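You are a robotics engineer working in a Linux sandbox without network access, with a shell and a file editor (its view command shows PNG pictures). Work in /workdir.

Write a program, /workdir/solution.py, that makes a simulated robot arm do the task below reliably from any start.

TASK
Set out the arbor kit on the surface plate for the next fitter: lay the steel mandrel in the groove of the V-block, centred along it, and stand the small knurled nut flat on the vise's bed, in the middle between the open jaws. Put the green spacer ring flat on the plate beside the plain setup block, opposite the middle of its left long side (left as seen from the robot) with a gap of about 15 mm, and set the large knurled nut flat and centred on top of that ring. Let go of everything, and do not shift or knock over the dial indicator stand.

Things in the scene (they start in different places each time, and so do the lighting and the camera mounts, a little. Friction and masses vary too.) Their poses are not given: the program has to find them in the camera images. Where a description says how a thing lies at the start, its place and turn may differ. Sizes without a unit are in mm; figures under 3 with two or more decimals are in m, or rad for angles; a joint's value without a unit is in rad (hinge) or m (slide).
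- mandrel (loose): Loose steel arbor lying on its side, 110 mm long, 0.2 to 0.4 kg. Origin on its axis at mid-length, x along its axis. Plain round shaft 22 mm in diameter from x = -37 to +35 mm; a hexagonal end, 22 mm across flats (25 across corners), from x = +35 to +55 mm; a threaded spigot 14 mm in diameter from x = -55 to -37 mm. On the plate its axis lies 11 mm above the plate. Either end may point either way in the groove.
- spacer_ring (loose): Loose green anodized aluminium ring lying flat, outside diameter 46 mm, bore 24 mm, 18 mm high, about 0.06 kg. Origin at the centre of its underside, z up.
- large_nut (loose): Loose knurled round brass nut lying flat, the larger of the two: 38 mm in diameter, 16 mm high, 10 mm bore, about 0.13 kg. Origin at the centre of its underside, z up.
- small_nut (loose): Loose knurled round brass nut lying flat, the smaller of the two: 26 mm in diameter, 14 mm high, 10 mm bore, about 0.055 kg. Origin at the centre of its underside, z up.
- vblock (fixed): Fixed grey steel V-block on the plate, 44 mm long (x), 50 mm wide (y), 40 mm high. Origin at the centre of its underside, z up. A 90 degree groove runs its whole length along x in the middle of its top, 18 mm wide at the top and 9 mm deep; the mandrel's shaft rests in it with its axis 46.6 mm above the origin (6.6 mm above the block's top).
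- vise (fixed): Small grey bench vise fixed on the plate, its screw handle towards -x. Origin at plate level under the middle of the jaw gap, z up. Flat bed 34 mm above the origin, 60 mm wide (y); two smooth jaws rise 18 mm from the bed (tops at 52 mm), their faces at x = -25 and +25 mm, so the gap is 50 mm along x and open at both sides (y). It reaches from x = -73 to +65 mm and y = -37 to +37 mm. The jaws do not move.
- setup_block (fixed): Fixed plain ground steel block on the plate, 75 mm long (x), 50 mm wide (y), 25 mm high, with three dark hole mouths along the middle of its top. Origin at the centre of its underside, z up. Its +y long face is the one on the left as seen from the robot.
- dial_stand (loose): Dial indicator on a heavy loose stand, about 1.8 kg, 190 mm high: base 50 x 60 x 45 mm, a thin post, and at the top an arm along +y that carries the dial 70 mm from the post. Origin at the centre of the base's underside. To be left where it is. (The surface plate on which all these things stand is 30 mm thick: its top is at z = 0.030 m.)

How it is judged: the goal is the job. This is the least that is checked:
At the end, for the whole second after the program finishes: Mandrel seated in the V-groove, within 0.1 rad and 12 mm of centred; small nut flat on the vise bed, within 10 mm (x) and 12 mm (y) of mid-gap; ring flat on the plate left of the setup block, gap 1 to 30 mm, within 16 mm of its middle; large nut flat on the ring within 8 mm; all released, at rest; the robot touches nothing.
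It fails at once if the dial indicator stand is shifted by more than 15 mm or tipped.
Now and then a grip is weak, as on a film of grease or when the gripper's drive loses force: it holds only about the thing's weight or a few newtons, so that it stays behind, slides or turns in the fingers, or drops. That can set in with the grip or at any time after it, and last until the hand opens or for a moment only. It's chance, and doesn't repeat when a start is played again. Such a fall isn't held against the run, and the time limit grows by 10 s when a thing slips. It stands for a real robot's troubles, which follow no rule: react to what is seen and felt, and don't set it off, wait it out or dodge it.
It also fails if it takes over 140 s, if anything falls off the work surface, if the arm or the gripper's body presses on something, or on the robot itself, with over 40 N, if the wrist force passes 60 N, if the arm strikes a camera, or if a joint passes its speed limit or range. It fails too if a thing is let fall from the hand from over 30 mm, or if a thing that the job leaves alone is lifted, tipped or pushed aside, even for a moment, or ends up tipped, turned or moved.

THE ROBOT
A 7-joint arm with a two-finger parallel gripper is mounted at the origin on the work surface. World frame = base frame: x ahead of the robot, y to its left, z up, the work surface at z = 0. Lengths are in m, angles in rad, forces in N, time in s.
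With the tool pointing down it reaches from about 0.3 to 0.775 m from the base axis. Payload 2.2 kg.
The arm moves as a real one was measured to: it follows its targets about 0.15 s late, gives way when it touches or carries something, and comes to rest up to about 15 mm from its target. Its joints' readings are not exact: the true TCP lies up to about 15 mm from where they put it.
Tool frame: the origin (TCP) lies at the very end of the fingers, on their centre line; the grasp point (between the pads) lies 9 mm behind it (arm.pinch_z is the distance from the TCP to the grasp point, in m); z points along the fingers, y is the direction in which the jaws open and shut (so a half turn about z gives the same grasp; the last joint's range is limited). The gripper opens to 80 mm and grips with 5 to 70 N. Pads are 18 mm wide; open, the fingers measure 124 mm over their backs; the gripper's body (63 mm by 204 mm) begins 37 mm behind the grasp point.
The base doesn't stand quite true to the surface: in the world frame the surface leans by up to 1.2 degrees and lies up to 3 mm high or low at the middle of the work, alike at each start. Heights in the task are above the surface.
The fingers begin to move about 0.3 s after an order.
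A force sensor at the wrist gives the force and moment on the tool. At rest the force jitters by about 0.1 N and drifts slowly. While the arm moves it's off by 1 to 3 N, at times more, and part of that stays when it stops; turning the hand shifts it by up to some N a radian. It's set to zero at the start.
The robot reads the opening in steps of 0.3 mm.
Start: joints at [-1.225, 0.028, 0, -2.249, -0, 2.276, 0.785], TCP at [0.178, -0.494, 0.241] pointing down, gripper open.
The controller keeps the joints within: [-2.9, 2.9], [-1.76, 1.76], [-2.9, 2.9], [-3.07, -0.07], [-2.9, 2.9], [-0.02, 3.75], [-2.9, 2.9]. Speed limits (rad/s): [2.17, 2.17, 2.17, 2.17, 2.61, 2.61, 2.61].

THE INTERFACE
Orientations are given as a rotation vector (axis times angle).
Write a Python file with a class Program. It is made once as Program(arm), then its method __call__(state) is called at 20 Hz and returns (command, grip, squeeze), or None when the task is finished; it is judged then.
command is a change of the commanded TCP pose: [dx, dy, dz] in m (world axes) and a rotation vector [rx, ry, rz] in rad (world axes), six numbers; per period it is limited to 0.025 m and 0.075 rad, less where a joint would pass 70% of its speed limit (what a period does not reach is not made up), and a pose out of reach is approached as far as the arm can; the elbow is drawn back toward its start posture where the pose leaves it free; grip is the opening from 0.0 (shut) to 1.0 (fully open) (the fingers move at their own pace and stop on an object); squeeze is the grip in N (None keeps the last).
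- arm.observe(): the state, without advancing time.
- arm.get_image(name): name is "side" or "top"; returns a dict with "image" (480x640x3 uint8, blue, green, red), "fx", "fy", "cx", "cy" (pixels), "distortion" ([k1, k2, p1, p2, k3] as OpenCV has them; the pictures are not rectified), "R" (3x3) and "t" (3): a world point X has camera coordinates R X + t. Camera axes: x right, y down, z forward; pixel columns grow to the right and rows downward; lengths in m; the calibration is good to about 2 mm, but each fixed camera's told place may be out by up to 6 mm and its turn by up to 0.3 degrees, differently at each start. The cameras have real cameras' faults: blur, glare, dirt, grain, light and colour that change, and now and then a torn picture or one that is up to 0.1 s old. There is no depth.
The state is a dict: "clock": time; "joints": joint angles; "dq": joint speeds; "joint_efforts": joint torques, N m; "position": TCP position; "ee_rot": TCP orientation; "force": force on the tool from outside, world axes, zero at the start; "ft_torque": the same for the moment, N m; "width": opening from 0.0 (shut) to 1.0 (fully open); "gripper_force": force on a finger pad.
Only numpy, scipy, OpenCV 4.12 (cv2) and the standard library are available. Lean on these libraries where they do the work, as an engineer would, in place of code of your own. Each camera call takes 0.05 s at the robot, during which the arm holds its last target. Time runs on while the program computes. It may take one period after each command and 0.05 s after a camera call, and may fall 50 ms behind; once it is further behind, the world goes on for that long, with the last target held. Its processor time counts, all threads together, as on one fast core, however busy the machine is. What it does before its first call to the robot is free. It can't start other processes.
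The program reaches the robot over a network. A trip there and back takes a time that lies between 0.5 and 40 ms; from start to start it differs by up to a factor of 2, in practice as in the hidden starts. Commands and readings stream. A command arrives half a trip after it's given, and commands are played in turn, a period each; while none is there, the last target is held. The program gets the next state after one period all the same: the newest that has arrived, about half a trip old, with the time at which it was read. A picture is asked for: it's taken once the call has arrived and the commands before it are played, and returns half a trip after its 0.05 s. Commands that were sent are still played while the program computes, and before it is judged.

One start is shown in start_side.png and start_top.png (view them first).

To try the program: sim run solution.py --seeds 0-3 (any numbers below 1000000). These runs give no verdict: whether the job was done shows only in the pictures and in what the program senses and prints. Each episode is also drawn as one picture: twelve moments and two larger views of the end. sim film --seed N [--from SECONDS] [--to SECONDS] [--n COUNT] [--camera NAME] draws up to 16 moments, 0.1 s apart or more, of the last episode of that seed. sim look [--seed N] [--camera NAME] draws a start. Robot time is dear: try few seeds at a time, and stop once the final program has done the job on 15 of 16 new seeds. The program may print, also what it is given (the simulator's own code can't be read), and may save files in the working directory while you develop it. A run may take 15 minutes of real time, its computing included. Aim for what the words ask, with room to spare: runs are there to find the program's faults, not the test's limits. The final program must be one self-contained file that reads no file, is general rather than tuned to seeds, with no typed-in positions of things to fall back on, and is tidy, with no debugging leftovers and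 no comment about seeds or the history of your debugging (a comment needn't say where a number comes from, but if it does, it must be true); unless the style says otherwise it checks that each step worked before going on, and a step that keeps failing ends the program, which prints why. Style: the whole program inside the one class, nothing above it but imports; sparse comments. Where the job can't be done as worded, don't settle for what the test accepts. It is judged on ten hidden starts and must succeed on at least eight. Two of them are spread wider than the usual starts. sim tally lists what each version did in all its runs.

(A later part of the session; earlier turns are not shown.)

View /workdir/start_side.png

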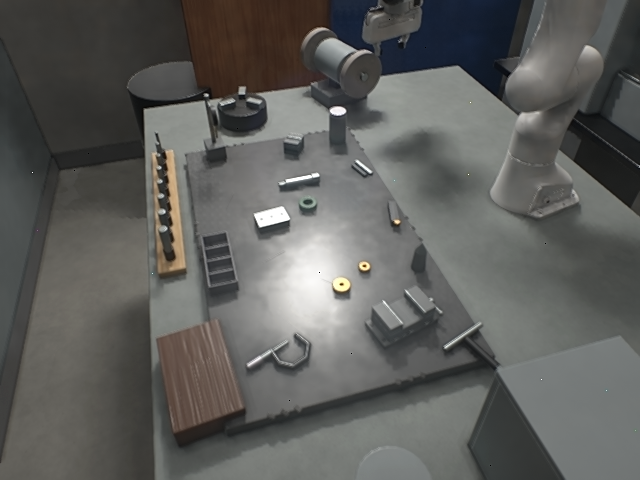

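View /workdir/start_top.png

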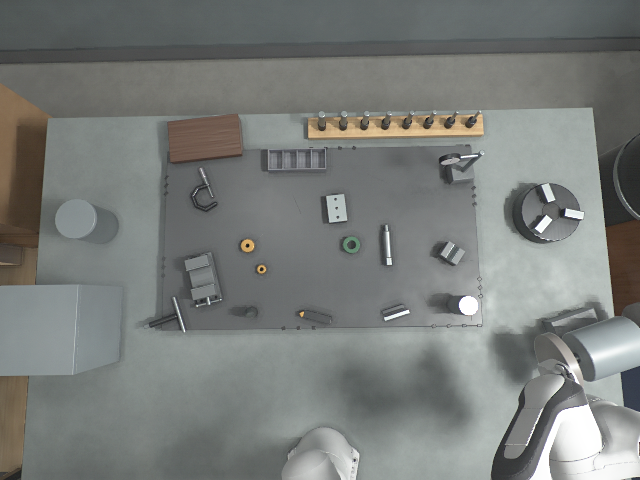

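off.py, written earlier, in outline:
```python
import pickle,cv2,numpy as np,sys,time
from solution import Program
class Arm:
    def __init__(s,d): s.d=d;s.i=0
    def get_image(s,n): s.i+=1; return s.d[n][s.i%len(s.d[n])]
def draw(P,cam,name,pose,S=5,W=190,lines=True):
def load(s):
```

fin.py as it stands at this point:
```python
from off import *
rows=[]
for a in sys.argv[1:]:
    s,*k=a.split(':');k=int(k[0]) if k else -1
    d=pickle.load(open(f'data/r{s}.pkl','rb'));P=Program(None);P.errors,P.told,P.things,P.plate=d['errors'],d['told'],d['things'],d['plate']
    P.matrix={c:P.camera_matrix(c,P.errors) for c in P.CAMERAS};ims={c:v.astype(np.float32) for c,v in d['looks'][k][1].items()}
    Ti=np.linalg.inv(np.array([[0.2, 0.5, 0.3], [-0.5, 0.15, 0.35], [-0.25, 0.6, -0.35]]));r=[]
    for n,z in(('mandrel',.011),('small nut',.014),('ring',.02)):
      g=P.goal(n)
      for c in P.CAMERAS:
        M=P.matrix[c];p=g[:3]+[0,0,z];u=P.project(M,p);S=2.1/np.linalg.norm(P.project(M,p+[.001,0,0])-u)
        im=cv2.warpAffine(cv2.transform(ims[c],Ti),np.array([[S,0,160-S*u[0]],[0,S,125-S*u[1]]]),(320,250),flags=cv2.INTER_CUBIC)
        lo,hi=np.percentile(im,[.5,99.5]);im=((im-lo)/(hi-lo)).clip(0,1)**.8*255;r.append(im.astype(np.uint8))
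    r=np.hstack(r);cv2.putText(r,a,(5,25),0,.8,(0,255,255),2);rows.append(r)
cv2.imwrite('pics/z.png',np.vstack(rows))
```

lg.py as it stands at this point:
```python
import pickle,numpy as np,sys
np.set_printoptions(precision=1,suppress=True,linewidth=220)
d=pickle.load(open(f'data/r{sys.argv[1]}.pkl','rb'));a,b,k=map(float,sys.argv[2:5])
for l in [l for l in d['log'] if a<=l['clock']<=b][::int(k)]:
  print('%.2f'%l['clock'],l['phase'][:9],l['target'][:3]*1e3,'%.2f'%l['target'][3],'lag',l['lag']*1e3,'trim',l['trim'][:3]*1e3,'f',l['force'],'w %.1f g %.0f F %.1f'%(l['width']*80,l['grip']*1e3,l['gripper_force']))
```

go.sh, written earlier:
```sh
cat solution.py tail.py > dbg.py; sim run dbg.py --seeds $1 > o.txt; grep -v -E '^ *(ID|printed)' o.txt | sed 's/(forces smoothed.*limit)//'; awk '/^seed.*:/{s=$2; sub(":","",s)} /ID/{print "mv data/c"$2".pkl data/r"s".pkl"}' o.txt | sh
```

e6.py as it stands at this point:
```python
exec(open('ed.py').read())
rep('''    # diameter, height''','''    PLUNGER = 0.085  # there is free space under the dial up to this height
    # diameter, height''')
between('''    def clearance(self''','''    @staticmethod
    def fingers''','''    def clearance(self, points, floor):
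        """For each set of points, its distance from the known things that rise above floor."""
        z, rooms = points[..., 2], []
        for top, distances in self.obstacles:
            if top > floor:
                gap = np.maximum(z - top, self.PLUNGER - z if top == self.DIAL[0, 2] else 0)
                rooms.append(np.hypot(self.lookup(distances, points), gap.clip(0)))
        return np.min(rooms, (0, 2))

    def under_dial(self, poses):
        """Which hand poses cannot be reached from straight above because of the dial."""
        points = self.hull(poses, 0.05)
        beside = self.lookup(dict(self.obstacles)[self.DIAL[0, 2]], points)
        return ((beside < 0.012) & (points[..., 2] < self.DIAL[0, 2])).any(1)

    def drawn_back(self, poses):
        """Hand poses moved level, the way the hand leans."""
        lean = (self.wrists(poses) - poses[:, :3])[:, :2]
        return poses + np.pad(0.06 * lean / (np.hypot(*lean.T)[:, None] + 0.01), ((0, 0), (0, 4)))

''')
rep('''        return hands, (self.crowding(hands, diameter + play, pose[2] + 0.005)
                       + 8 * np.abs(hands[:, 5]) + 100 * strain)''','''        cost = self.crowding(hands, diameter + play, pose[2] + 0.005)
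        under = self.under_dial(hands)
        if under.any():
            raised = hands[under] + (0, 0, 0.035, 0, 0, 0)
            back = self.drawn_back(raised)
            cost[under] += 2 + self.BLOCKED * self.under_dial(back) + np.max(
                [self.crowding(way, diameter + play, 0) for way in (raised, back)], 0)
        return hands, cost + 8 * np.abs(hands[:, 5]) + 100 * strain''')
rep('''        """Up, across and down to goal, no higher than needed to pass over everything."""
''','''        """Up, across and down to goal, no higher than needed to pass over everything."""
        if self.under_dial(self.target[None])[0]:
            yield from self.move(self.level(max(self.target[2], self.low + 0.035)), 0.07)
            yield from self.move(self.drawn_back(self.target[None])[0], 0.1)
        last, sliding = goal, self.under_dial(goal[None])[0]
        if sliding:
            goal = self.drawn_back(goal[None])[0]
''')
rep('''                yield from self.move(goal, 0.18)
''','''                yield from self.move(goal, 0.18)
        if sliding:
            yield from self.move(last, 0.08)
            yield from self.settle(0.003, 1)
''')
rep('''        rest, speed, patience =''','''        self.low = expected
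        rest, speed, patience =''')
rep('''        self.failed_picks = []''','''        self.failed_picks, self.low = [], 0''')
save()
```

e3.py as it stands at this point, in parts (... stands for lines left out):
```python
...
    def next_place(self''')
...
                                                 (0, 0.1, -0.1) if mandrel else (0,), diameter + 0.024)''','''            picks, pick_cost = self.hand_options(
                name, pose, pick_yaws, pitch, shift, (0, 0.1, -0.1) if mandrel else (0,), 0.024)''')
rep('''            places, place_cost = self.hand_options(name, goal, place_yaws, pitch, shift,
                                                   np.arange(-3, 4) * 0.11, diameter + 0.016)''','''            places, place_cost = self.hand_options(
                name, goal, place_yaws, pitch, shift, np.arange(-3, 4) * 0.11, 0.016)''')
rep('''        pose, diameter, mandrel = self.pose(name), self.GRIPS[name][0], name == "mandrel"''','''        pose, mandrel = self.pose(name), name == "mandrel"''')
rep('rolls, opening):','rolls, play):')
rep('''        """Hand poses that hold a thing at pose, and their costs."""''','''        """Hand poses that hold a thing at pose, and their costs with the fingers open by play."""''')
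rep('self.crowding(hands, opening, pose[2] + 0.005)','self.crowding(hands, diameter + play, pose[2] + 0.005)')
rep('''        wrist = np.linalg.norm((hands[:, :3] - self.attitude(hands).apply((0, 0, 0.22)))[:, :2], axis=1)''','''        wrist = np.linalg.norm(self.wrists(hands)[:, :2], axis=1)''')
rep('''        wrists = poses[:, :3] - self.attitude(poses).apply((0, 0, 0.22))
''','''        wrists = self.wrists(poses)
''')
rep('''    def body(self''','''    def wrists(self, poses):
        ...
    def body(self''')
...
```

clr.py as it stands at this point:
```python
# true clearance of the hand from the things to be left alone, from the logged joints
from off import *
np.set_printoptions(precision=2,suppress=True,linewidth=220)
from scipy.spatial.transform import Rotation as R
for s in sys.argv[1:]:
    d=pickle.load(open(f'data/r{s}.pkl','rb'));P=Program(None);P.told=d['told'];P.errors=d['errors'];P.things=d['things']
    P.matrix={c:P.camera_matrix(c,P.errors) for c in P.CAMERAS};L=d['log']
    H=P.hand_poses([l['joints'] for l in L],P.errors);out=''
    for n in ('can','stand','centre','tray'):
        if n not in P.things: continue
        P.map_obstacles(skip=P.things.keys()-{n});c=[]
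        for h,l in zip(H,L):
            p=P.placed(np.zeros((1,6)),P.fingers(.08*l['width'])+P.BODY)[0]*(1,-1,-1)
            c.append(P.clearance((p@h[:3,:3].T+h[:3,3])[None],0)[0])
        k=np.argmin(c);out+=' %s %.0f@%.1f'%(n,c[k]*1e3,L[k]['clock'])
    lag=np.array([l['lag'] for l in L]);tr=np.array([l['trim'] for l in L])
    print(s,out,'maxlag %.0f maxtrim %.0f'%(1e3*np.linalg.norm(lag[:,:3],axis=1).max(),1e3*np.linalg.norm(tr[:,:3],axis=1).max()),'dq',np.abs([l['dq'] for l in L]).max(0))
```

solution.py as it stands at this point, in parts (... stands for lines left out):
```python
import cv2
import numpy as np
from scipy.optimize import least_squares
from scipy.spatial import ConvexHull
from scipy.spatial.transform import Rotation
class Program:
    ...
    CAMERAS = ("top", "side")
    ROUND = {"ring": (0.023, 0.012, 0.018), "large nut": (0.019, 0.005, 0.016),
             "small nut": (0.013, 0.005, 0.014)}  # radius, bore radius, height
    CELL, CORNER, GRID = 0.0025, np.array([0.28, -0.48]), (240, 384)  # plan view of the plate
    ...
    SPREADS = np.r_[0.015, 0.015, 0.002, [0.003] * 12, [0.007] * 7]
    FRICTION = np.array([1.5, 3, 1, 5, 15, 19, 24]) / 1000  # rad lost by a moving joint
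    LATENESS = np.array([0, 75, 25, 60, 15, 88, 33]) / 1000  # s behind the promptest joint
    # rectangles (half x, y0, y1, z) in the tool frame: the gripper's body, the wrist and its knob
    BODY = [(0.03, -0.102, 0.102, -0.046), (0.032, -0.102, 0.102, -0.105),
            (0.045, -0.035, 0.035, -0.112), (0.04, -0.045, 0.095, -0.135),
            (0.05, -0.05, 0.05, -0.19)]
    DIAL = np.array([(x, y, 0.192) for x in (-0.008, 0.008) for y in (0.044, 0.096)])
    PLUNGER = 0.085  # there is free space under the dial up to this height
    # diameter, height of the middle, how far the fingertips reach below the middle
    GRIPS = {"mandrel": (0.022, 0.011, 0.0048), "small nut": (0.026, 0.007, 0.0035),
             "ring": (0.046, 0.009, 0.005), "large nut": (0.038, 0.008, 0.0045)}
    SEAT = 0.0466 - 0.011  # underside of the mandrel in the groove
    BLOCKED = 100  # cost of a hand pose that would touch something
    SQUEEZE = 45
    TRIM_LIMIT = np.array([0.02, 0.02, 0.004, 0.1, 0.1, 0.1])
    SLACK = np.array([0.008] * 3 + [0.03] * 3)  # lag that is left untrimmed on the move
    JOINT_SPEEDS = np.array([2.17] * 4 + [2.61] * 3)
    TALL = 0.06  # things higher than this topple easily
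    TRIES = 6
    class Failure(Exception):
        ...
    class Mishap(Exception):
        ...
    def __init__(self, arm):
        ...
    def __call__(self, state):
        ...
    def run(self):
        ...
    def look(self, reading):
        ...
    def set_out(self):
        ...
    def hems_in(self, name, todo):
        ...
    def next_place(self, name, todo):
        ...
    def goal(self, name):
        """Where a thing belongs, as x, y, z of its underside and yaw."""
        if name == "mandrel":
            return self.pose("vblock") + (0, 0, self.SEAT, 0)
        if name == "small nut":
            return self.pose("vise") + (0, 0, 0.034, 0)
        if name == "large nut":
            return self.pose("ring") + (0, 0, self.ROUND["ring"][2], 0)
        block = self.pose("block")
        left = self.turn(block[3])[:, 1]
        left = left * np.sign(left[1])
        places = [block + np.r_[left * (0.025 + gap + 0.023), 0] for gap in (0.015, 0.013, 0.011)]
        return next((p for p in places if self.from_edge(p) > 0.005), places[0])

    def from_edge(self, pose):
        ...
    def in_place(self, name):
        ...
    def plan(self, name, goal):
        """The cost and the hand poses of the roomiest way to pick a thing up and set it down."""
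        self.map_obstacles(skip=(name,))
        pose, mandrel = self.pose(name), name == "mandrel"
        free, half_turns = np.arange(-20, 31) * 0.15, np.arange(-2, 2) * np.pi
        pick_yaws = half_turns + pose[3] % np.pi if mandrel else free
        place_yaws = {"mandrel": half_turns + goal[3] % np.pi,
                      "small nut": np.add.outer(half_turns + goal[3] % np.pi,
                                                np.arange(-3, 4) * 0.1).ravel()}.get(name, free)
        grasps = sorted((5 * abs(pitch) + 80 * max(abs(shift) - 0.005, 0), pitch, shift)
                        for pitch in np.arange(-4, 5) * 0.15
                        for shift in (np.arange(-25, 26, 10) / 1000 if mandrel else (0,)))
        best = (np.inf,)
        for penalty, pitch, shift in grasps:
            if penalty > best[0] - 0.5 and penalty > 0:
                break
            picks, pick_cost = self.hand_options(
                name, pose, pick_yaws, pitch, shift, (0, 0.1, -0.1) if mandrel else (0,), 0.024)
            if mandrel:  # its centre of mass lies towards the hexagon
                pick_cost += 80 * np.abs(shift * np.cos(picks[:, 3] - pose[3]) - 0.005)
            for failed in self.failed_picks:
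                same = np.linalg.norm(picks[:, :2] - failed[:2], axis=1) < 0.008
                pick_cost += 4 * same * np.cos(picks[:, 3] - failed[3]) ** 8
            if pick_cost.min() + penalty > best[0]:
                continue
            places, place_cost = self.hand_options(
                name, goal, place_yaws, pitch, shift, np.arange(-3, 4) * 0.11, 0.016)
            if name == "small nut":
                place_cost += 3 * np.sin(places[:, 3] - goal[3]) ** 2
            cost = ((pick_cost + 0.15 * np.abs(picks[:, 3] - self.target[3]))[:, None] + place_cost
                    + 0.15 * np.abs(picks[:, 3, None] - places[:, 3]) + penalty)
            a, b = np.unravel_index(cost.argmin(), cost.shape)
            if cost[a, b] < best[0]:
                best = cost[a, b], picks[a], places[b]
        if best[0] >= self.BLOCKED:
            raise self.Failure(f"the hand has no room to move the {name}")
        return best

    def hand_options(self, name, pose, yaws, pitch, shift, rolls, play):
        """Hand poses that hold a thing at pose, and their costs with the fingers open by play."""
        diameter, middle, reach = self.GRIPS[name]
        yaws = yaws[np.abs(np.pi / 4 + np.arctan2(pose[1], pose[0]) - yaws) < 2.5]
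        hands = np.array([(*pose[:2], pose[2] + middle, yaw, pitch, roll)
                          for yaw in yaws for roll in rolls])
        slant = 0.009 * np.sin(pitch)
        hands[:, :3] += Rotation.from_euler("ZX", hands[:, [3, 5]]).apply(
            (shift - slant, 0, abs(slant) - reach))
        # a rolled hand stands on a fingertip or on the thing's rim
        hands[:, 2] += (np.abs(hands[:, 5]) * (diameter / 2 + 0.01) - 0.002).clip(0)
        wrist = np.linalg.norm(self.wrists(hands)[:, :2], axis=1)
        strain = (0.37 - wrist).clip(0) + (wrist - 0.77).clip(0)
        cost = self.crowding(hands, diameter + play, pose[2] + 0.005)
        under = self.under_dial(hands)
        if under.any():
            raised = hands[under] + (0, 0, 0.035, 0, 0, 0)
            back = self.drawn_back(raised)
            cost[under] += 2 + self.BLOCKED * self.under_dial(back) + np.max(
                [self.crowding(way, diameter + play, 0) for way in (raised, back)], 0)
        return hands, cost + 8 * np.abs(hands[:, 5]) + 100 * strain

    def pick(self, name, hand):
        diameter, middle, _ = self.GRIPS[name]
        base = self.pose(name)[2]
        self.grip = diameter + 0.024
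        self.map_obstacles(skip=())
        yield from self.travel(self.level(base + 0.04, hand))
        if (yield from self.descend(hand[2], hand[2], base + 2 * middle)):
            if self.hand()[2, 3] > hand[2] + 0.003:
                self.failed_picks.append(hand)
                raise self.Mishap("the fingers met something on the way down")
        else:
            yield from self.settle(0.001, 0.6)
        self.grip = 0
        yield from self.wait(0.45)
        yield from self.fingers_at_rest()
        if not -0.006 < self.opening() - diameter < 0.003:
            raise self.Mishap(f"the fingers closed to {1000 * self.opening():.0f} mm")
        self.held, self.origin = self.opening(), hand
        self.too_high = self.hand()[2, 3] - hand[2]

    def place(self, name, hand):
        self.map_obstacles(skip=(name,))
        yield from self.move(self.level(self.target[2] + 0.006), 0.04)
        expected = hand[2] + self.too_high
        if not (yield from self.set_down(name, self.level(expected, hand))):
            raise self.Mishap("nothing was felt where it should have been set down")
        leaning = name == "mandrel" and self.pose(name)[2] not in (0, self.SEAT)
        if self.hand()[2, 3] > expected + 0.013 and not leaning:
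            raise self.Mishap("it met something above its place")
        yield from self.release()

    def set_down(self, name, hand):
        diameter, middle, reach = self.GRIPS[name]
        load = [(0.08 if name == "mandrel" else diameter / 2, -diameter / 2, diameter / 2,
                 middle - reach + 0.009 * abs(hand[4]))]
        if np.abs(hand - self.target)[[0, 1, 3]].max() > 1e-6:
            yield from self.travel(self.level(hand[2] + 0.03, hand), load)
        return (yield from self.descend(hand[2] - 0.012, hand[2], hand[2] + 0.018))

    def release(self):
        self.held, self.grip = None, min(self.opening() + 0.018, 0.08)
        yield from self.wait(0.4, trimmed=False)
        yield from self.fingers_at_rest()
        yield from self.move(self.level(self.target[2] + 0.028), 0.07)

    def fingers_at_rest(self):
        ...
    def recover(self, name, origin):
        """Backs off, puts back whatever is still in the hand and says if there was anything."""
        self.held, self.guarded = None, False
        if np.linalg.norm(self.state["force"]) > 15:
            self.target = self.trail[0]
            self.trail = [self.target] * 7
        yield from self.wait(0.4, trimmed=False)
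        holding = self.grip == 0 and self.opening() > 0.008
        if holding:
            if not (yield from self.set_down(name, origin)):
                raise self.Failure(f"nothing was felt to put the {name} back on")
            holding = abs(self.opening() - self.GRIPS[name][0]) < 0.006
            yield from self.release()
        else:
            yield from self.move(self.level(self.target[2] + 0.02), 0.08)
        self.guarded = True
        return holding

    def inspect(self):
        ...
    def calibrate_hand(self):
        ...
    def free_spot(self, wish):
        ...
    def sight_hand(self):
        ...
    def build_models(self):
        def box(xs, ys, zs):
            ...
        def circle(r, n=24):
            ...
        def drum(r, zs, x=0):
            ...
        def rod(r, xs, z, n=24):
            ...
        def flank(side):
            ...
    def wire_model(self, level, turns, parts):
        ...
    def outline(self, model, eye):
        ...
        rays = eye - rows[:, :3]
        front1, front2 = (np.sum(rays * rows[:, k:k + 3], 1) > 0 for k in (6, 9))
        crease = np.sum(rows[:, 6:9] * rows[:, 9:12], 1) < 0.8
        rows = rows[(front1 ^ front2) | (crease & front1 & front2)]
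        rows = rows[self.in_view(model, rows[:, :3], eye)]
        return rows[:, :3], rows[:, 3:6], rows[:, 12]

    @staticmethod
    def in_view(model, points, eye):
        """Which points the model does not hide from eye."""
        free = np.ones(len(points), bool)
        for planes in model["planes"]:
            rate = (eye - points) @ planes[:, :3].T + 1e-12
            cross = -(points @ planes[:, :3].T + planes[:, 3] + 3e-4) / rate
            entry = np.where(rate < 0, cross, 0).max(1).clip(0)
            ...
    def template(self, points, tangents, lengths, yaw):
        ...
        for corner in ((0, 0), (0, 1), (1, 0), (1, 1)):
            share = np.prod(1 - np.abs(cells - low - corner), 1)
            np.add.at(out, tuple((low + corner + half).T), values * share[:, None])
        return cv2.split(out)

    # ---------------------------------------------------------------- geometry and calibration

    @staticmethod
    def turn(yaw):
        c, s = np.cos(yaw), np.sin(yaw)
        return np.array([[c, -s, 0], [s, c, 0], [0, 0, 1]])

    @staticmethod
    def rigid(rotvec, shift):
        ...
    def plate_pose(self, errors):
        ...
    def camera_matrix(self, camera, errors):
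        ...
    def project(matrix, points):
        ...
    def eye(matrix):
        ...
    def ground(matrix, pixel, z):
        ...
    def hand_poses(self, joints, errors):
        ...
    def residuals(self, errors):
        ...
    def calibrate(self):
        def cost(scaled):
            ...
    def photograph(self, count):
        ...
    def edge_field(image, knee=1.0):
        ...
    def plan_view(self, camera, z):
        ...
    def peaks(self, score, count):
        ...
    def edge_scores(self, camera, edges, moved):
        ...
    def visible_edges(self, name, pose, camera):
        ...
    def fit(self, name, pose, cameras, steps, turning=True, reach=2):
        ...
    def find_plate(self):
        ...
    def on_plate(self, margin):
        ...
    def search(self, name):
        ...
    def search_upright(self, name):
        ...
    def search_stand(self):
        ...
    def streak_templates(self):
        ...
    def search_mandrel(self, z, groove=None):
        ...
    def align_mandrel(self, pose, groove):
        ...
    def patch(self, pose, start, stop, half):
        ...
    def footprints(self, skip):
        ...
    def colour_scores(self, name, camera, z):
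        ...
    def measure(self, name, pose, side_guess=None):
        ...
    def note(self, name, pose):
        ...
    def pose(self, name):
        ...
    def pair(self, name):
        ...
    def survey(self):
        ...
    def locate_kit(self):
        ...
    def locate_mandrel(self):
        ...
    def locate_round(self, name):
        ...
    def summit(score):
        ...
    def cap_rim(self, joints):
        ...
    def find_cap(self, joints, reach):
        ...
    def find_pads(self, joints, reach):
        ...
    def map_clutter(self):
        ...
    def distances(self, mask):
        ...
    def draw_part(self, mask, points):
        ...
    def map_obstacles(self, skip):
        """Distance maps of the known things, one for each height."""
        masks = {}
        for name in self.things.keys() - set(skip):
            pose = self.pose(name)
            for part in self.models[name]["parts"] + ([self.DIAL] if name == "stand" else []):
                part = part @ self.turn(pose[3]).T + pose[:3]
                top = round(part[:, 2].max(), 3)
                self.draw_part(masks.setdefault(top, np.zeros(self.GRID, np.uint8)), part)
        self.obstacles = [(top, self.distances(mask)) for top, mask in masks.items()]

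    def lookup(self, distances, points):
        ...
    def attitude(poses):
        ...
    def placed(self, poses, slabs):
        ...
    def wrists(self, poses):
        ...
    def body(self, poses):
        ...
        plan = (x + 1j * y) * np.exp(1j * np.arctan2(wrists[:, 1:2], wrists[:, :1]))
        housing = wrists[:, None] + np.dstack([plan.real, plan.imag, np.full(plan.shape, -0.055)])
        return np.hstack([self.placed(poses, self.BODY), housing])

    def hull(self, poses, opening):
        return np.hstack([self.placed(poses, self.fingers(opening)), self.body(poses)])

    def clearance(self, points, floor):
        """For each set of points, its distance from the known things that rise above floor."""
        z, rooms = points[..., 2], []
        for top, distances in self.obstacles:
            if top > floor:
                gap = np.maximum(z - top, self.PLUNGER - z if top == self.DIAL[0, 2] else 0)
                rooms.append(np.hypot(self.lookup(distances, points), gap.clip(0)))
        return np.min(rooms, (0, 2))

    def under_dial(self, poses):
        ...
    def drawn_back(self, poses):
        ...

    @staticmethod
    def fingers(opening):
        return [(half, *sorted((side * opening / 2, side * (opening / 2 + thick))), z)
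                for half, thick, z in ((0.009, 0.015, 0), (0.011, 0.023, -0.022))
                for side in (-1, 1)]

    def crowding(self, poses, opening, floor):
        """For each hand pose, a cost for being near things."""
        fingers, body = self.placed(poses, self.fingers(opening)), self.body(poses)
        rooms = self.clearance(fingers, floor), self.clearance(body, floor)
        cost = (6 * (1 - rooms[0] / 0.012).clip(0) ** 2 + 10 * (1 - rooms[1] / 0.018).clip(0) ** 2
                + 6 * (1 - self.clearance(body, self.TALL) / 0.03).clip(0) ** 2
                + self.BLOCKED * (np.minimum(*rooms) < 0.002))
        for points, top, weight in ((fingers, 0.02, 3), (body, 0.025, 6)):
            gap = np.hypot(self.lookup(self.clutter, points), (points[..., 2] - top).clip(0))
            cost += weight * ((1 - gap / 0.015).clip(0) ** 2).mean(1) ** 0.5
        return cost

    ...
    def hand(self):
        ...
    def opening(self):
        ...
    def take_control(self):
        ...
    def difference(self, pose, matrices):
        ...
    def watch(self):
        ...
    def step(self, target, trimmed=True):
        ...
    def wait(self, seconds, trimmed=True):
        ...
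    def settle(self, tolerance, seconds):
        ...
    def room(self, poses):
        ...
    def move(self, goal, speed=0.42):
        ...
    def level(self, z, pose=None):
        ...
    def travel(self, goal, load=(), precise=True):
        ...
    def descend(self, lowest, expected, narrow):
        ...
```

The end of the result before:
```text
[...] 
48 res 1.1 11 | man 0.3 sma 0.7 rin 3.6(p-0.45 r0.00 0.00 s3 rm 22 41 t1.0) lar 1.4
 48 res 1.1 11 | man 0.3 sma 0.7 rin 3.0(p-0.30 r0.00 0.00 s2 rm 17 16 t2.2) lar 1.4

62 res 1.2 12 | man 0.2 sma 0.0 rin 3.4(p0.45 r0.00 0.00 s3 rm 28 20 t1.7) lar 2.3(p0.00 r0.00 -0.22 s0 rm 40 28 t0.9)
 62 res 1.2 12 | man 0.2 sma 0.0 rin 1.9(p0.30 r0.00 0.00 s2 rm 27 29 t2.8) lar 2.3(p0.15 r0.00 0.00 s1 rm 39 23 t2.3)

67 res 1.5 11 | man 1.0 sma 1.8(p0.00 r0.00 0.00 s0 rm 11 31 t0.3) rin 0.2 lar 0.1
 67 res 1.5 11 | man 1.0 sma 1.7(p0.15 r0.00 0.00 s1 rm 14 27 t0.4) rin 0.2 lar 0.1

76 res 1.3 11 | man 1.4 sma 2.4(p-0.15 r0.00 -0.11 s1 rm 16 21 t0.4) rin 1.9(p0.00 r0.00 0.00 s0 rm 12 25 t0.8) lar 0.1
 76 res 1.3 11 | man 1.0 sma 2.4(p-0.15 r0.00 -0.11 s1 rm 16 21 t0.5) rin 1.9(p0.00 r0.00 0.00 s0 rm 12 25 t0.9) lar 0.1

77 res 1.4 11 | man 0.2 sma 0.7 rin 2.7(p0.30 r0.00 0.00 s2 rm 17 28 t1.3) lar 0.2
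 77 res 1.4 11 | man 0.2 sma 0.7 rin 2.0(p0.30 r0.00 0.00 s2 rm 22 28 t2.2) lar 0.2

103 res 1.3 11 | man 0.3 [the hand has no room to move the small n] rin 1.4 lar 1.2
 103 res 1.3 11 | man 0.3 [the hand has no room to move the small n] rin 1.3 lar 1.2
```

```bash
cd /workdir && export OMP_NUM_THREADS=1 OPENBLAS_NUM_THREADS=1 && cat > d3.py <<'E'
from off import *
np.set_printoptions(precision=3,suppress=True,linewidth=220)
P=load(103);P.map_obstacles(skip=('small nut',));p=P.pose('small nut');ob=P.obstacles
for pitch in (.45,.6,.75,-.45,-.6,-.75):
      P.obstacles=ob
      h,c=P.hand_options('small nut',p,np.arange(-31,46)*.1,pitch,0,(0,),.024)
      b=P.clearance(P.hull(h,.05),.005);k=b.argmax();h=h[k:k+1];r=h+(0,0,.035,0,0,0);o=''
      for w in (h,r,P.drawn_back(r)):
        o+=' |'
        for x in ob:
          P.obstacles=[x];v=P.clearance(P.hull(w,.05),0)[0]
          if v<.02:o+=' %.3f:%.0f'%(x[0],v*1e3)
      P.obstacles=ob
      print(pitch,h,'%.1f'%c[k],o,P.under_dial(P.drawn_back(r)))
E
python3 d3.py
```

```text
0.45 [[ 0.663 -0.229  0.007 -2.     0.45   0.   ]] 245.0  | 0.045:0 0.190:0 0.174:0 0.192:0 0.025:11 | 0.045:16 0.190:0 0.174:0 0.192:0 | 0.045:0 0.190:0 0.174:0 0.192:19 0.025:14 [False]
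0.6 [[ 0.665 -0.236  0.009  2.3    0.6    0.   ]] 131.7  | 0.045:7 0.174:17 0.192:7 0.025:4 | 0.045:8 0.174:17 0.192:0 | [False]
0.75 [[ 0.662 -0.239  0.01   1.6    0.75   0.   ]] 122.3  | 0.174:17 0.192:11 0.025:12 | 0.174:17 0.192:0 0.025:20 | [False]
-0.45 [[ 0.66  -0.236  0.007 -2.    -0.45   0.   ]] 238.4  | 0.045:14 0.174:5 0.192:0 0.025:17 | 0.045:14 0.174:5 0.192:0 | 0.192:12 [False]
-0.6 [[ 0.665 -0.236  0.009 -0.8   -0.6    0.   ]] 131.4  | 0.045:5 0.174:16 0.192:8 0.025:5 | 0.045:6 0.174:16 0.192:0 | [False]
-0.75 [[ 0.662 -0.239  0.01  -1.5   -0.75   0.   ]] 122.2  | 0.174:18 0.192:12 0.025:11 | 0.174:18 0.192:0 0.025:20 | [False]
```

```bash
cd /workdir && export OMP_NUM_THREADS=1 OPENBLAS_NUM_THREADS=1 && cp v11.py solution.py && cat > e7.py <<'E'
exec(open('ed.py').read())
rep('''    DIAL = np.array([(x, y, 0.192) for x in (-0.008, 0.008) for y in (0.044, 0.096)])
''','''    # the dial and its plunger as half x, y0, y1, bottom and top in the stand's frame
    DIAL = [(0.008, 0.044, 0.096, 0.14, 0.192), (0.004, 0.066, 0.074, 0.095, 0.144)]
''')
rep('''            for part in self.models[name]["parts"] + ([self.DIAL] if name == "stand" else []):
''','''            dial = [np.array([(x, y, top) for x in (-half, half) for y in ys])
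                    for half, *ys, _, top in self.DIAL if name == "stand"]
            for part in self.models[name]["parts"] + dial:
''')
between('''    def clearance(self''','''    @staticmethod
    def fingers''','''    def clearance(self, points, floor, beneath=False):
        """For each set of points, its distance from the known things that rise above floor.

        The space beneath the dial counts as taken unless asked for.
        """
        bottoms = {top: bottom for *_, bottom, top in self.DIAL if beneath}
        z = points[..., 2]
        return np.min([np.hypot(self.lookup(distances, points),
                                np.maximum(z - top, bottoms.get(top, -1) - z).clip(0))
                       for top, distances in self.obstacles if top > floor], (0, 2))

    def under_dial(self, poses):
        """Which hand poses the dial keeps from being reached from straight above."""
        dial = dict(self.obstacles)[self.DIAL[0][-1]]
        return self.lookup(dial, self.placed(poses, self.fingers(0.06) + self.BODY)).min(1) < 0.012

    def drawn_back(self, poses, distance=0.09):
        moved = np.array(poses)
        moved[..., :3] -= self.attitude(poses).apply((0, 0, distance))
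        return moved

''')
rep('def crowding(self, poses, opening, floor):','def crowding(self, poses, opening, floor, beneath=False):')
rep('rooms = self.clearance(fingers, floor), self.clearance(body, floor)','rooms = self.clearance(fingers, floor, beneath), self.clearance(body, floor, beneath)')
rep('self.clearance(body, self.TALL)','self.clearance(body, self.TALL, beneath)')
rep('''        return hands, (self.crowding(hands, diameter + play, pose[2] + 0.005)
                       + 8 * np.abs(hands[:, 5]) + 100 * strain)''','''        opening, floor = diameter + self.PLAY[picking], pose[2] + 0.005
        cost = self.crowding(hands, opening, floor)
        if picking and (under := self.under_dial(hands)).any():
            ways = [self.drawn_back(hands[under], distance) for distance in (0, 0.03, 0.06, 0.09)]
            cost[under] = (np.max([self.crowding(way, opening, floor, True) for way in ways], 0)
                           + 1 + self.BLOCKED * self.under_dial(ways[-1]))
        return hands, cost + 8 * np.abs(hands[:, 5]) + 100 * strain''')
rep('rolls, play):','rolls, picking):')
rep('diameter + self.PLAY[picking]','diameter + (0.024 if picking else 0.016)')
rep('''and their costs with the fingers open by play."""''','''and their costs."""''')
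rep('else (0,), 0.024)','else (0,), True)')
rep('* 0.11, 0.016)','* 0.11, False)')
rep('for pitch in np.arange(-4, 5) * 0.15','for pitch in np.arange(-5, 6) * 0.15')
rep('''        yield from self.travel(self.level(base + 0.04, hand))
''','''        self.origin = hand
        yield from self.approach(hand, base + 0.04)
''')
rep('''        self.held, self.origin = self.opening(), hand
        self.too_high = self.hand()[2, 3] - hand[2]
''','''        self.held, self.too_high = self.opening(), self.hand()[2, 3] - hand[2]

    def approach(self, hand, height, load=()):
        """Comes over a hand pose, or along the fingers to a thing that lies under the dial."""
        if hand is self.origin and self.under_dial(hand[None])[0]:
            near = self.level(hand[2] + 0.006, hand)
            yield from self.travel(self.drawn_back(near), load)
            self.way_out = self.target
            yield from self.move(near, 0.06)
        else:
            yield from self.travel(self.level(height, hand), load)

    def lift(self, height, speed):
        goal = self.level(self.target[2] + height) if self.way_out is None else self.way_out
        yield from self.move(goal, speed)
        self.way_out = None
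''')
rep('yield from self.move(self.level(self.target[2] + 0.006), 0.04)','yield from self.lift(0.006, 0.04)')
rep('yield from self.move(self.level(self.target[2] + 0.028), 0.07)','yield from self.lift(0.028, 0.07)')
rep('yield from self.move(self.level(self.target[2] + 0.02), 0.08)','yield from self.lift(0.02, 0.08)')
rep('''            yield from self.travel(self.level(hand[2] + 0.03, hand), load)
''','''            if self.way_out is not None:
                yield from self.lift(0, 0.07)
            yield from self.approach(hand, hand[2] + 0.03, load)
''')
rep('''        self.failed_picks = []''','''        self.failed_picks, self.way_out = [], None''')
rep('''        return next((p for p in places if self.from_edge(p) > 0.005), places[0])''','''        can = self.pose("can") if "can" in self.things else np.full(4, np.inf)
        return next((p for p in places if self.from_edge(p) > 0.005
                     and np.linalg.norm((p - can)[:2]) > 0.052), places[0])''')
save()
E
python3 e7.py; python3 off.py 0 104 > b.txt; python3 - <<'E'
import re
for a,b in zip(open('a.txt'),open('b.txt')):
    f=lambda x:re.sub(r' t\d\.\d','',x)
    if f(a)!=f(b): print(a,b)
E
grep -c 't[2-9]\.' b.txt
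```

```text
 8 res 1.6 11 | man 10.5(p0.60 r0.00 0.00 s19 rm 11 49 t0.7) sma 0.1 rin 0.6 lar 0.7
  8 res 1.6 11 | man 4.7(p0.60 r0.00 0.00 s10 rm 0 32 t2.8) sma 0.1 rin 0.6 lar 0.7

19 res 1.2 11 | man 10.3(p-0.60 r0.00 0.22 s19 rm 111 14 t0.9) sma 0.4 rin 0.7 lar 0.6
 19 res 1.2 11 | man 8.6(p-0.75 r0.00 0.00 s18 rm 103 16 t1.7) sma 0.4 rin 0.7 lar 0.6

27 res 1.4 11 | man 0.1 sma 3.8(p-0.30 r0.00 0.00 s2 rm 13 23 t0.4) rin 1.2 lar 0.1
 27 res 1.4 11 | man 0.1 sma 3.7(p-0.30 r0.00 0.00 s2 rm 11 23 t1.7) rin 1.2 lar 0.1

37 res 1.6 11 | man 12.0(p0.60 r0.00 0.00 s19 rm 10 49 t0.5) sma 0.2 rin 0.1 lar 0.3
 37 res 1.6 11 | man 9.4(p0.75 r0.00 0.00 s18 rm 17 47 t1.1) sma 0.2 rin 0.1 lar 0.3

40 res 1.9 11 | man 0.2 sma 0.2 rin 2.2(p0.00 r0.00 0.00 s0 rm 36 17 t1.2) lar 7.1(p-0.60 r0.00 0.00 s5 rm 14 22 t1.5)
 40 res 1.9 11 | man 0.2 sma 0.2 rin 2.2(p0.00 r0.00 0.00 s0 rm 36 17 t0.9) lar 4.8(p-0.45 r0.00 0.00 s3 rm 10 28 t2.5)

46 res 1.0 11 | man 1.0 sma 7.2(p-0.15 r0.00 0.00 s1 rm 9 27 t0.4) rin 1.3 lar 0.1
 46 res 1.0 11 | man 1.0 sma 4.5(p-0.45 r0.00 0.00 s3 rm 0 17 t1.6) rin 1.3 lar 0.1

60 res 1.6 11 | man 6.3(p-0.60 r0.00 0.00 s9 rm 20 43 t0.6) sma 0.0 rin 0.1 lar 0.1
 60 res 1.6 11 | man 5.8(p-0.75 r0.00 0.00 s1 rm 17 34 t1.0) sma 0.0 rin 0.1 lar 0.1

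73 res 1.5 11 | man 0.2 sma 0.1 [something is in the ring's place] lar 5.4(p-0.60 r0.00 0.00 s5 rm 77 14 t1.9)
 73 res 1.5 11 | man 0.2 sma 0.1 [something is in the ring's place] lar 5.0(p-0.75 r0.00 0.00 s6 rm 53 15 t1.9)

87 res 1.3 12 | man 6.7(p-0.60 r0.00 0.00 s9 rm 18 34 t0.8) sma 4.7(p-0.15 r0.00 0.33 s1 rm 18 16 t0.6) rin 1.4 lar 0.1
 87 res 1.3 12 | man 6.5(p-0.75 r0.00 0.00 s1 rm 15 33 t1.6) sma 4.7(p-0.15 r0.00 0.33 s1 rm 18 16 t0.8) rin 1.4 lar 0.1

103 res 1.3 11 | man 0.3 [the hand has no room to move the small n] rin 1.4 lar 1.2
 103 res 1.3 11 | man 0.3 sma 10.4(p0.60 r0.00 0.00 s5 rm 0 11 t1.9) rin 1.4 lar 1.2

7
```

```bash
cd /workdir && export OMP_NUM_THREADS=1 OPENBLAS_NUM_THREADS=1 && sed -i 's/for pitch in np.arange(-5, 6) \* 0.15/for pitch in np.arange(-4, 5) * 0.15/' solution.py && sed -i 's/\[None\],0)\[0\])/[None],0,True)[0])/' clr.py && sh go.sh 103,46,102; python3 clr.py 103 46 102; sim tally | tail -2; python3 fin.py 103 46 102
```

```text
seed 103: ran (92.28 s, 4.84 s of it while the program computed)
  peaks : {'wrist_N': 12.27, 'joint_speed': 0.53}
    21.0 cal n 9 res 2.9 [-20.19  -1.08   1.88   2.61   9.44   7.09  -4.09  10.32   5.98]
    32.5 picked small nut [ 0.66 -0.25  0.01  1.65  0.6   0.  ] lag [-0.73  0.06  0.52] w 23.2 F 45
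    43.0   release [0.13 0.6  0.  ] err [ 0.41  0.06 -0.99] f [-0.23 -0.12  4.78] F 45
    46.8   seen  small nut [-3.   1.4  0. ] jaw [ 0.14 -0.99] -1.4
    53.0 picked mandrel [0.61 0.21 0.01 1.68 0.   0.  ] lag [2.32 0.83 0.51] w 21.0 F 45
    56.4   release [0.87 0.   0.  ] err [ 1.11 -0.07 -0.4 ] f [-1.23 -0.41  3.91] F 45
    59.8   seen  mandrel [-0.1 -0.   0. ] -0.00 small nut [-2.9  1.4  0. ]
    65.6 picked ring [ 0.54 -0.15  0.01 -0.75 -0.15  0.  ] lag [ 0.37 -0.09 -0.24] w 45.2 F 45
    70.5   release [-1.05 -0.15  0.  ] err [ 0.86 -0.77  0.21] f [-0.64  0.34  4.3 ] F 45
    74.4   seen  mandrel [-1.1 -0.   0. ] -0.00 small nut [-3.   1.4  0. ] ring [ 1.2 -0.8  0. ] jaw [-0.86 -0.5 ] -0.4
    80.1 picked large nut [ 0.51  0.15  0.   -1.05 -0.15  0.  ] lag [-0.79 -0.   -0.34] w 35.0 F 45
    85.9   release [-1.05 -0.15  0.  ] err [ 0.17 -0.02  0.42] f [-0.62  0.6   5.02] F 45
    89.8   seen  mandrel [-1.1 -0.   0. ] -0.00 small nut [-2.9  1.4  0. ] ring [ 1.2 -0.8  0. ] large nut [0.5 1.  0. ] jaw [-0.87 -0.5 ] -0.8
    The kit is set out.
seed 46: ran (78.95 s, 4.17 s of it while the program computed)
  peaks : {'wrist_N': 10.13, 'joint_speed': 0.55}
    17.5 cal n 9 res 1.7 [-20.43   0.97   1.65  -1.26  10.55   8.55  -3.15  11.73   8.08]
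    23.2 picked ring [ 0.44  0.19  0.01 -0.15  0.15  0.  ] lag [ 0.38  0.05 -0.39] w 44.2 F 45
    28.7   release [-1.65  0.15  0.  ] err [-2.28 -0.19  0.59] f [-0.82 -0.04  4.39] F 45
    32.8   seen  ring [-2.9 -0.3  0. ] jaw [-1.    0.06] 0.6
    38.8 picked large nut [ 0.58  0.31  0.   -1.2   0.    0.  ] lag [ 0.48  0.27 -0.52] w 35.3 F 45
    42.3   release [-1.2  0.   0. ] err [ 1.34 -0.46  0.25] f [-1.24 -0.09  5.92] F 45
    46.2   seen  ring [-2.9 -0.3  0. ] large nut [ 1.1 -0.1  0. ] jaw [-0.93 -0.36] 0.1
    52.4 picked mandrel [ 0.54 -0.2   0.01 -0.16  0.    0.  ] lag [ 1.63 -0.59  0.92] w 21.0 F 45
    57.6   release [0.28 0.   0.  ] err [-0.34  2.73 -0.32] f [-0.77  2.36  0.42] F 45
    60.1   seen  mandrel [0.5 0.  0. ] 0.00 ring [-2.9 -0.3  0. ] large nut [1. 0. 0.]
    68.2 picked small nut [ 0.62 -0.26  0.    0.3  -0.15  0.  ] lag [ 0.24 -0.12 -0.38] w 23.2 F 45
    72.8   release [ 0.2  -0.15  0.  ] err [ 1.02 -0.06  0.31] f [-0.42  0.05  2.73] F 45
    76.5   seen  mandrel [0.1 0.  0. ] 0.00 small nut [1.3 0.8 0. ] ring [-2.9 -0.3  0. ] large nut [0.6 0.3 0. ] jaw [ 0.2  -0.98] -1.1
    The kit is set out.
seed 102: ran (51.51 s, 3.2 s of it while the program computed)
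  peaks : {'wrist_N': 17.25, 'joint_speed': 0.53}
    18.2 cal n 9 res 1.7 [-20.53   0.63   1.62  -0.14  11.67   4.93  -0.49  15.41   4.34]
    23.1 picked small nut [0.56 0.07 0.   1.65 0.   0.  ] lag [3.05 0.26 1.13] w 23.2 F 45
    27.6   release [3.2 0.  0. ] err [ 1.89  0.1  -1.03] f [-0.23  0.34  3.27] F 45
    32.7   seen  small nut [ 0.8 -0.5  0. ] jaw [-0.06  1.  ] -0.5
    39.0 picked mandrel [ 0.61  0.25  0.01  2.1  -0.15  0.  ] lag [-0.03 -0.26 -0.07] w 21.0 F 45
    46.1   release [-0.42 -0.15  0.33] err [-2.25  1.96 -0.54] f [-5.43  2.61  5.62] F 50
    49.0   seen  mandrel [5.3 0.  0. ] 0.00 small nut [ 0.8 -0.5  0. ]
    Stopped: the setup block is too near the plate's edge for the ring to stand beside it with a gap of about 15 mm; the large nut has no ring to stand on.
seed 46 drawn, picture: /workdir/pics/film_134_46.png
seed 102 drawn, picture: /workdir/pics/film_134_102.png
seed 103 drawn, picture: /workdir/pics/film_134_103.png
3 run
103  can 67@8.0 stand 1@30.7 centre 41@20.1 tray 36@16.1 maxlag 19 maxtrim 10 dq [0.7  0.9  0.81 1.16 0.67 0.92 1.31]
46  can 37@75.9 stand 8@67.1 centre 24@22.2 tray 17@29.4 maxlag 19 maxtrim 11 dq [0.61 1.2  0.67 1.06 0.59 0.66 1.25]
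102  can 18@46.0 stand 92@11.8 centre 41@19.7 tray 90@14.2 maxlag 14 maxtrim 9 dq [0.67 0.95 0.39 1.15 0.95 0.62 1.33]
version 11, dbg.py: 3 runs, on seeds 46,102-103; peak wrist force 17 N, highest fall 0 mm, largest shift of a thing to be left alone 0 mm
The program as it stands hasn't run.
```

View /workdir/pics/z.png

```bash
cd /workdir && python3 lg.py 103 26 36 5
```

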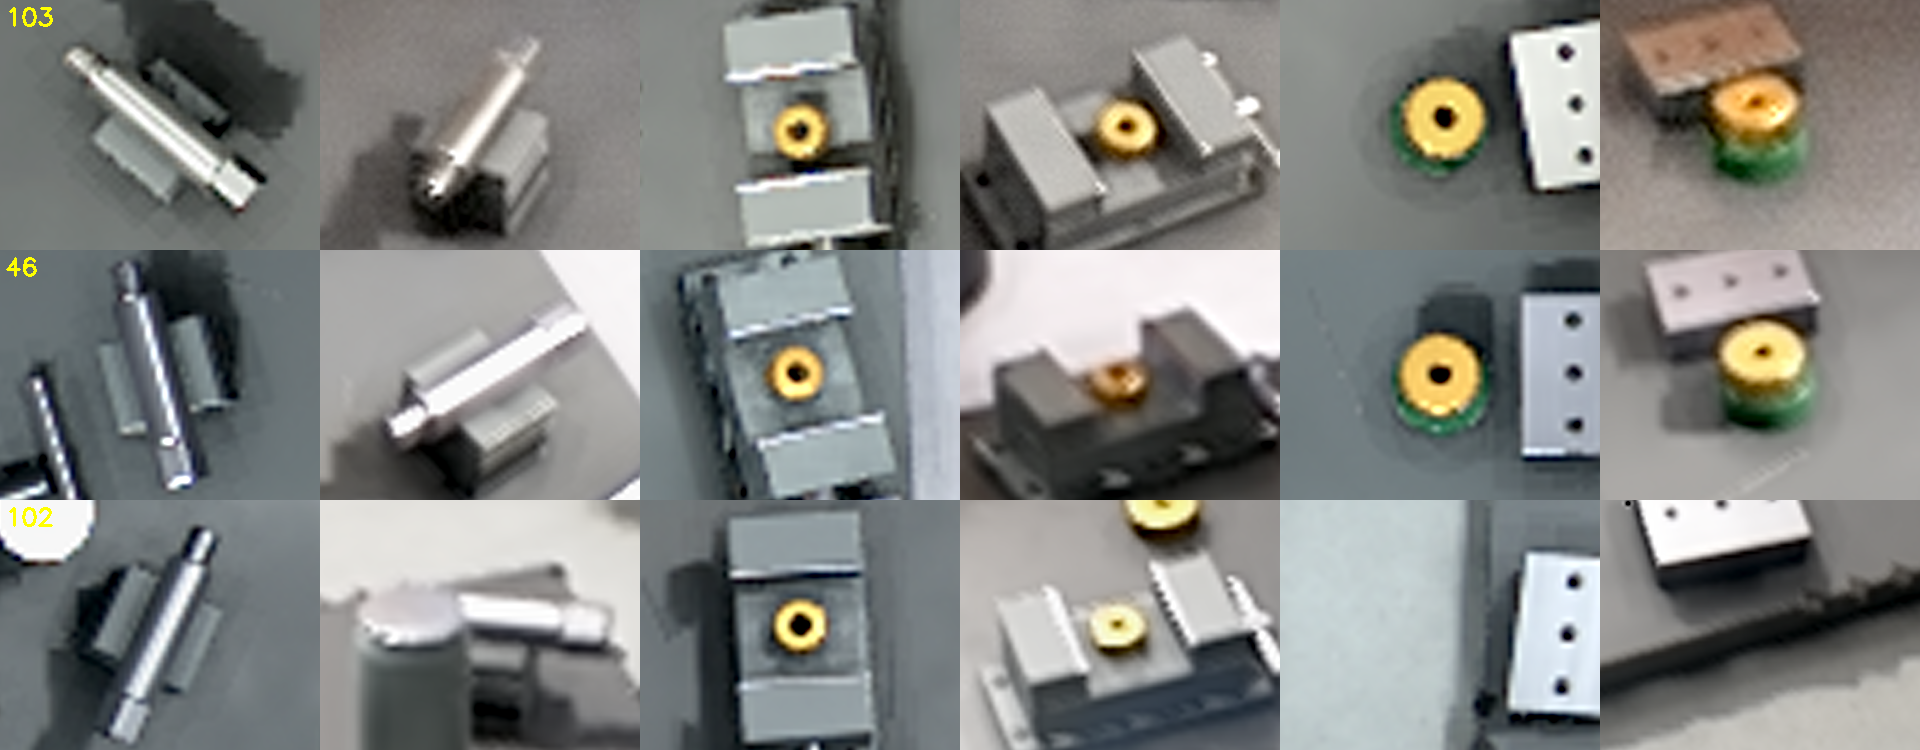

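```text
26.00 pick smal [ 660.4 -194.8  232.1] 1.65 lag [ -0.3  -1.7   5.  -16.6  -4.8  -6.5] trim [-0.7 -1.4  1.4] f [-0.5  0.5 -0.2] w 49.9 g 50 F 0.0
26.25 pick smal [ 660.4 -194.8  232.1] 1.65 lag [ -0.8  -0.4   3.6 -13.   -3.3  -6.9] trim [-1.1 -2.1  3.7] f [-0.3  0.3 -0.2] w 49.9 g 50 F 0.0
26.50 pick smal [ 660.4 -194.8  224.3] 1.65 lag [-1.6  0.4  2.1 -7.3 -0.8 -7.8] trim [-2.  -1.9  5.3] f [-0.4  0.2 -0.2] w 49.9 g 50 F 0.0
26.75 pick smal [ 660.4 -194.8  195.7] 1.65 lag [ 0.9 -0.7  0.5  5.4 -3.7  8.5] trim [-2.6 -2.1  5.3] f [-0.4  0.5  1.2] w 49.9 g 50 F 0.0
27.00 pick smal [ 660.4 -194.8  155.2] 1.65 lag [  3.1  -0.6   7.    8.  -13.4  11.1] trim [-0.7 -2.6  5.3] f [-0.   0.  -0.2] w 49.9 g 50 F 0.0
27.25 pick smal [ 660.4 -194.8  116.5] 1.65 lag [ 1.6 -0.7  9.   5.7 -8.9  4.4] trim [ 1.  -3.   5.3] f [-0.6 -0.7 -0.4] w 49.9 g 50 F 0.0
27.50 pick smal [ 660.4 -194.8   92.6] 1.65 lag [-0.5 -0.8  3.9  1.3  3.8 -0.4] trim [ 1.  -3.6  5.3] f [-0.8  0.1 -0.4] w 49.9 g 50 F 0.0
27.75 pick smal [ 660.4 -194.9   88.7] 1.65 lag [ 0.3  0.  -0.5 -1.3  5.9  2. ] trim [ 1.  -3.9  5.2] f [-0.2  0.  -1. ] w 49.9 g 50 F 0.0
28.00 pick smal [ 660.5 -196.    87.1] 1.65 lag [ 0.3  1.4 -2.7  0.4  6.5  3.9] trim [ 1.3 -3.2  4. ] f [-0.3  0.  -0.2] w 49.9 g 50 F 0.0
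28.25 pick smal [ 660.6 -198.3   83.7] 1.65 lag [ 0.6  0.1 -3.5  0.7  4.8  3.8] trim [ 1.6 -2.7  2. ] f [-0.4  0.2  0.3] w 49.9 g 50 F 0.0
28.50 pick smal [ 660.9 -201.7   78.7] 1.65 lag [ 0.2 -0.7 -1.4  2.5  2.8  1.2] trim [ 1.9 -3.1  0.5] f [ 0.1  0.4 -0.2] w 49.9 g 50 F 0.0
28.75 pick smal [ 661.3 -206.    72.5] 1.65 lag [-0.6 -0.  -0.1  6.4  2.8 -0.9] trim [ 1.7 -3.3  0.3] f [-0.2  0.   0.2] w 49.9 g 50 F 0.0
29.00 pick smal [ 661.6 -211.    65.2] 1.65 lag [-0.6 -0.1 -0.2 10.2  2.  -2.4] trim [ 1.2 -3.3  0.2] f [-0.5  0.4 -0. ] w 49.9 g 50 F 0.0
29.25 pick smal [ 662.1 -216.4   57.2] 1.65 lag [-0.1  0.  -0.3 10.4  1.9 -2. ] trim [ 0.9 -3.4 -0. ] f [-0.5 -0.1  0. ] w 49.9 g 50 F 0.0
29.50 pick smal [ 662.5 -222.    49. ] 1.65 lag [0.2 0.1 0.1 5.5 4.3 3.5] trim [ 1.  -3.3 -0.1] f [-0.3 -0.   0.1] w 49.9 g 50 F 0.0
29.75 pick smal [ 663.  -227.6   40.9] 1.65 lag [ 0.1 -0.2  0.2  1.1  2.8  3.8] trim [ 1.1 -3.4  0. ] f [-0.   0.1  0.3] w 49.9 g 50 F 0.0
30.00 pick smal [ 663.4 -232.7   33.3] 1.65 lag [ 0.  -0.2  0.  -1.   0.4  1.8] trim [ 1.1 -3.5  0.1] f [-0.5 -0.2 -0.4] w 49.9 g 50 F 0.0
30.25 pick smal [ 663.7 -237.3   26.6] 1.65 lag [ 0.  -0.1 -0.1 -1.6 -0.9  0.6] trim [ 1.1 -3.6  0.1] f [-0.4 -0.1 -0.5] w 49.9 g 50 F 0.0
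30.50 pick smal [ 664.  -241.    21.2] 1.65 lag [-0.  -0.1 -0.3 -1.2 -1.   0.6] trim [ 1.1 -3.7 -0. ] f [-0.1 -0.1  0.1] w 49.9 g 50 F 0.0
30.75 pick smal [ 664.2 -243.6   17.3] 1.65 lag [ 0.1  0.1 -0.4 -0.4 -1.   1.5] trim [ 1.1 -3.7 -0.3] f [ 0.   0.2 -0.1] w 49.9 g 50 F 0.0
31.00 pick smal [ 664.4 -245.1   15.1] 1.65 lag [ 0.5  0.3 -0.3  0.7 -2.2  3.3] trim [ 1.3 -3.5 -0.5] f [-0.3  0.2 -0.3] w 49.9 g 50 F 0.0
31.25 pick smal [ 664.4 -245.5   13.6] 1.65 lag [ 1.8  0.9  0.1  1.3 -5.4  6.3] trim [ 2.2 -3.1 -0.5] f [-0.2  0.3 -0.2] w 49.9 g 50 F 0.0
31.50 pick smal [ 664.4 -245.5    8.6] 1.65 lag [-0.4 -0.2 -0.5 -5.2  4.   4. ] trim [ 3.  -2.6 -0.5] f [-0.3  0.5  0.1] w 49.9 g 50 F 0.0
31.75 pick smal [ 664.4 -245.5    8.6] 1.65 lag [-0.2  0.   1.6 -6.1  2.1  1.7] trim [ 2.4 -3.  -0.3] f [ 0.   0.2 -0.3] w 49.9 g 0 F 0.0
32.00 pick smal [ 664.4 -245.5    8.6] 1.65 lag [ 0.5  2.1  1.6 -3.5 -0.4  1.2] trim [ 2.7 -1.8  0.7] f [-0.2  0.2 -0.2] w 49.9 g 0 F 0.0
32.25 pick smal [ 664.4 -245.5    8.6] 1.65 lag [-0.3  0.6  1.1 -1.9 -0.2 -1.8] trim [ 2.9 -1.1  1.3] f [-0.4  0.5 -0.5] w 35.9 g 0 F 0.0
32.50 pick smal [ 664.4 -245.5    8.6] 1.65 lag [-0.7  0.1  0.5 -0.2  0.2 -3.1] trim [ 2.9 -1.1  1.3] f [-0.6  0.2 -0.9] w 23.2 g 0 F 45.0
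32.75 place sma [ 664.3 -244.9    9.5] 1.65 lag [-0.7  0.5  0.3 -0.1  0.6 -1.7] trim [ 2.4 -0.9  1.5] f [-0.2  0.1 -0.9] w 23.2 g 0 F 45.0
33.00 place sma [ 664.2 -243.3   12.1] 1.65 lag [-1.   1.5  0.6  1.9  1.6 -0.8] trim [ 1.8 -0.1  1.7] f [-0.3  0.  -0.9] w 23.2 g 0 F 45.0
33.25 place sma [ 664.  -240.6   16.3] 1.65 lag [-2.2  1.8  2.4  4.5  2.9 -2.7] trim [0.6 1.1 2.6] f [-0.5  0.3 -1.1] w 23.2 g 0 F 45.0
33.50 place sma [ 663.7 -237.    22. ] 1.65 lag [-4.   1.9  4.1  8.4  4.  -5. ] trim [-1.7  2.4  4.8] f [-0.2  0.3 -1.2] w 23.2 g 0 F 45.0
33.75 place sma [ 663.4 -232.7   28.9] 1.65 lag [-3.   1.2  1.1  8.8  2.6 -1.5] trim [-4.3  3.5  6.3] f [-0.2 -0.4 -0.9] w 23.2 g 0 F 45.0
34.00 place sma [ 663.  -227.8   36.6] 1.65 lag [ 0.   0.2 -1.2  5.1  0.3  1.3] trim [-5.1  3.9  6. ] f [-0.4  0.2 -0.7] w 23.2 g 0 F 45.0
34.25 place sma [ 662.6 -222.6   44.9] 1.65 lag [ 1.3  0.  -1.   2.4 -0.8  1.4] trim [-4.4  3.9  5.3] f [-0.4  0.5 -0.9] w 23.2 g 0 F 45.0
34.50 place sma [ 662.1 -217.3   53.3] 1.65 lag [ 0.6  0.2 -0.6  2.1 -0.8  0.6] trim [-3.7  3.9  5.1] f [-0.4  0.2 -0.9] w 23.2 g 0 F 45.0
34.75 place sma [ 661.7 -212.1   61.5] 1.65 lag [-0.1  0.3 -0.7  2.5 -0.8  0.1] trim [-3.7  4.1  5. ] f [-0.4  0.2 -1.1] w 23.2 g 0 F 45.0
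35.00 place sma [ 661.4 -207.2   69.2] 1.65 lag [-0.1  0.2 -0.6  2.4 -1.   0. ] trim [-3.8  4.3  4.6] f [-0.3  0.3 -0.8] w 23.2 g 0 F 45.0
35.25 place sma [ 661. -203.   76.] 1.65 lag [ 0.1  0.2 -0.1  1.9 -1.  -0.1] trim [-3.7  4.4  4.4] f [-0.1  0.3 -1.2] w 23.2 g 0 F 45.0
35.50 place sma [ 660.7 -199.5   81.5] 1.65 lag [ 0.1  0.2  0.   1.7 -0.5 -0.2] trim [-3.6  4.6  4.4] f [-0.1  0.2 -1.1] w 23.2 g 0 F 45.0
35.75 place sma [ 660.5 -196.9   85.6] 1.65 lag [-0.1  0.2  0.   1.7  0.3 -0.4] trim [-3.6  4.7  4.4] f [-0.   0.2 -0.6] w 23.2 g 0 F 45.0
36.00 place sma [ 660.4 -195.3   88.1] 1.65 lag [-0.5 -0.1  0.1  0.3  1.8 -0.9] trim [-3.9  4.8  4.4] f [ 0.1  0.1 -1.1] w 23.2 g 0 F 45.0
```

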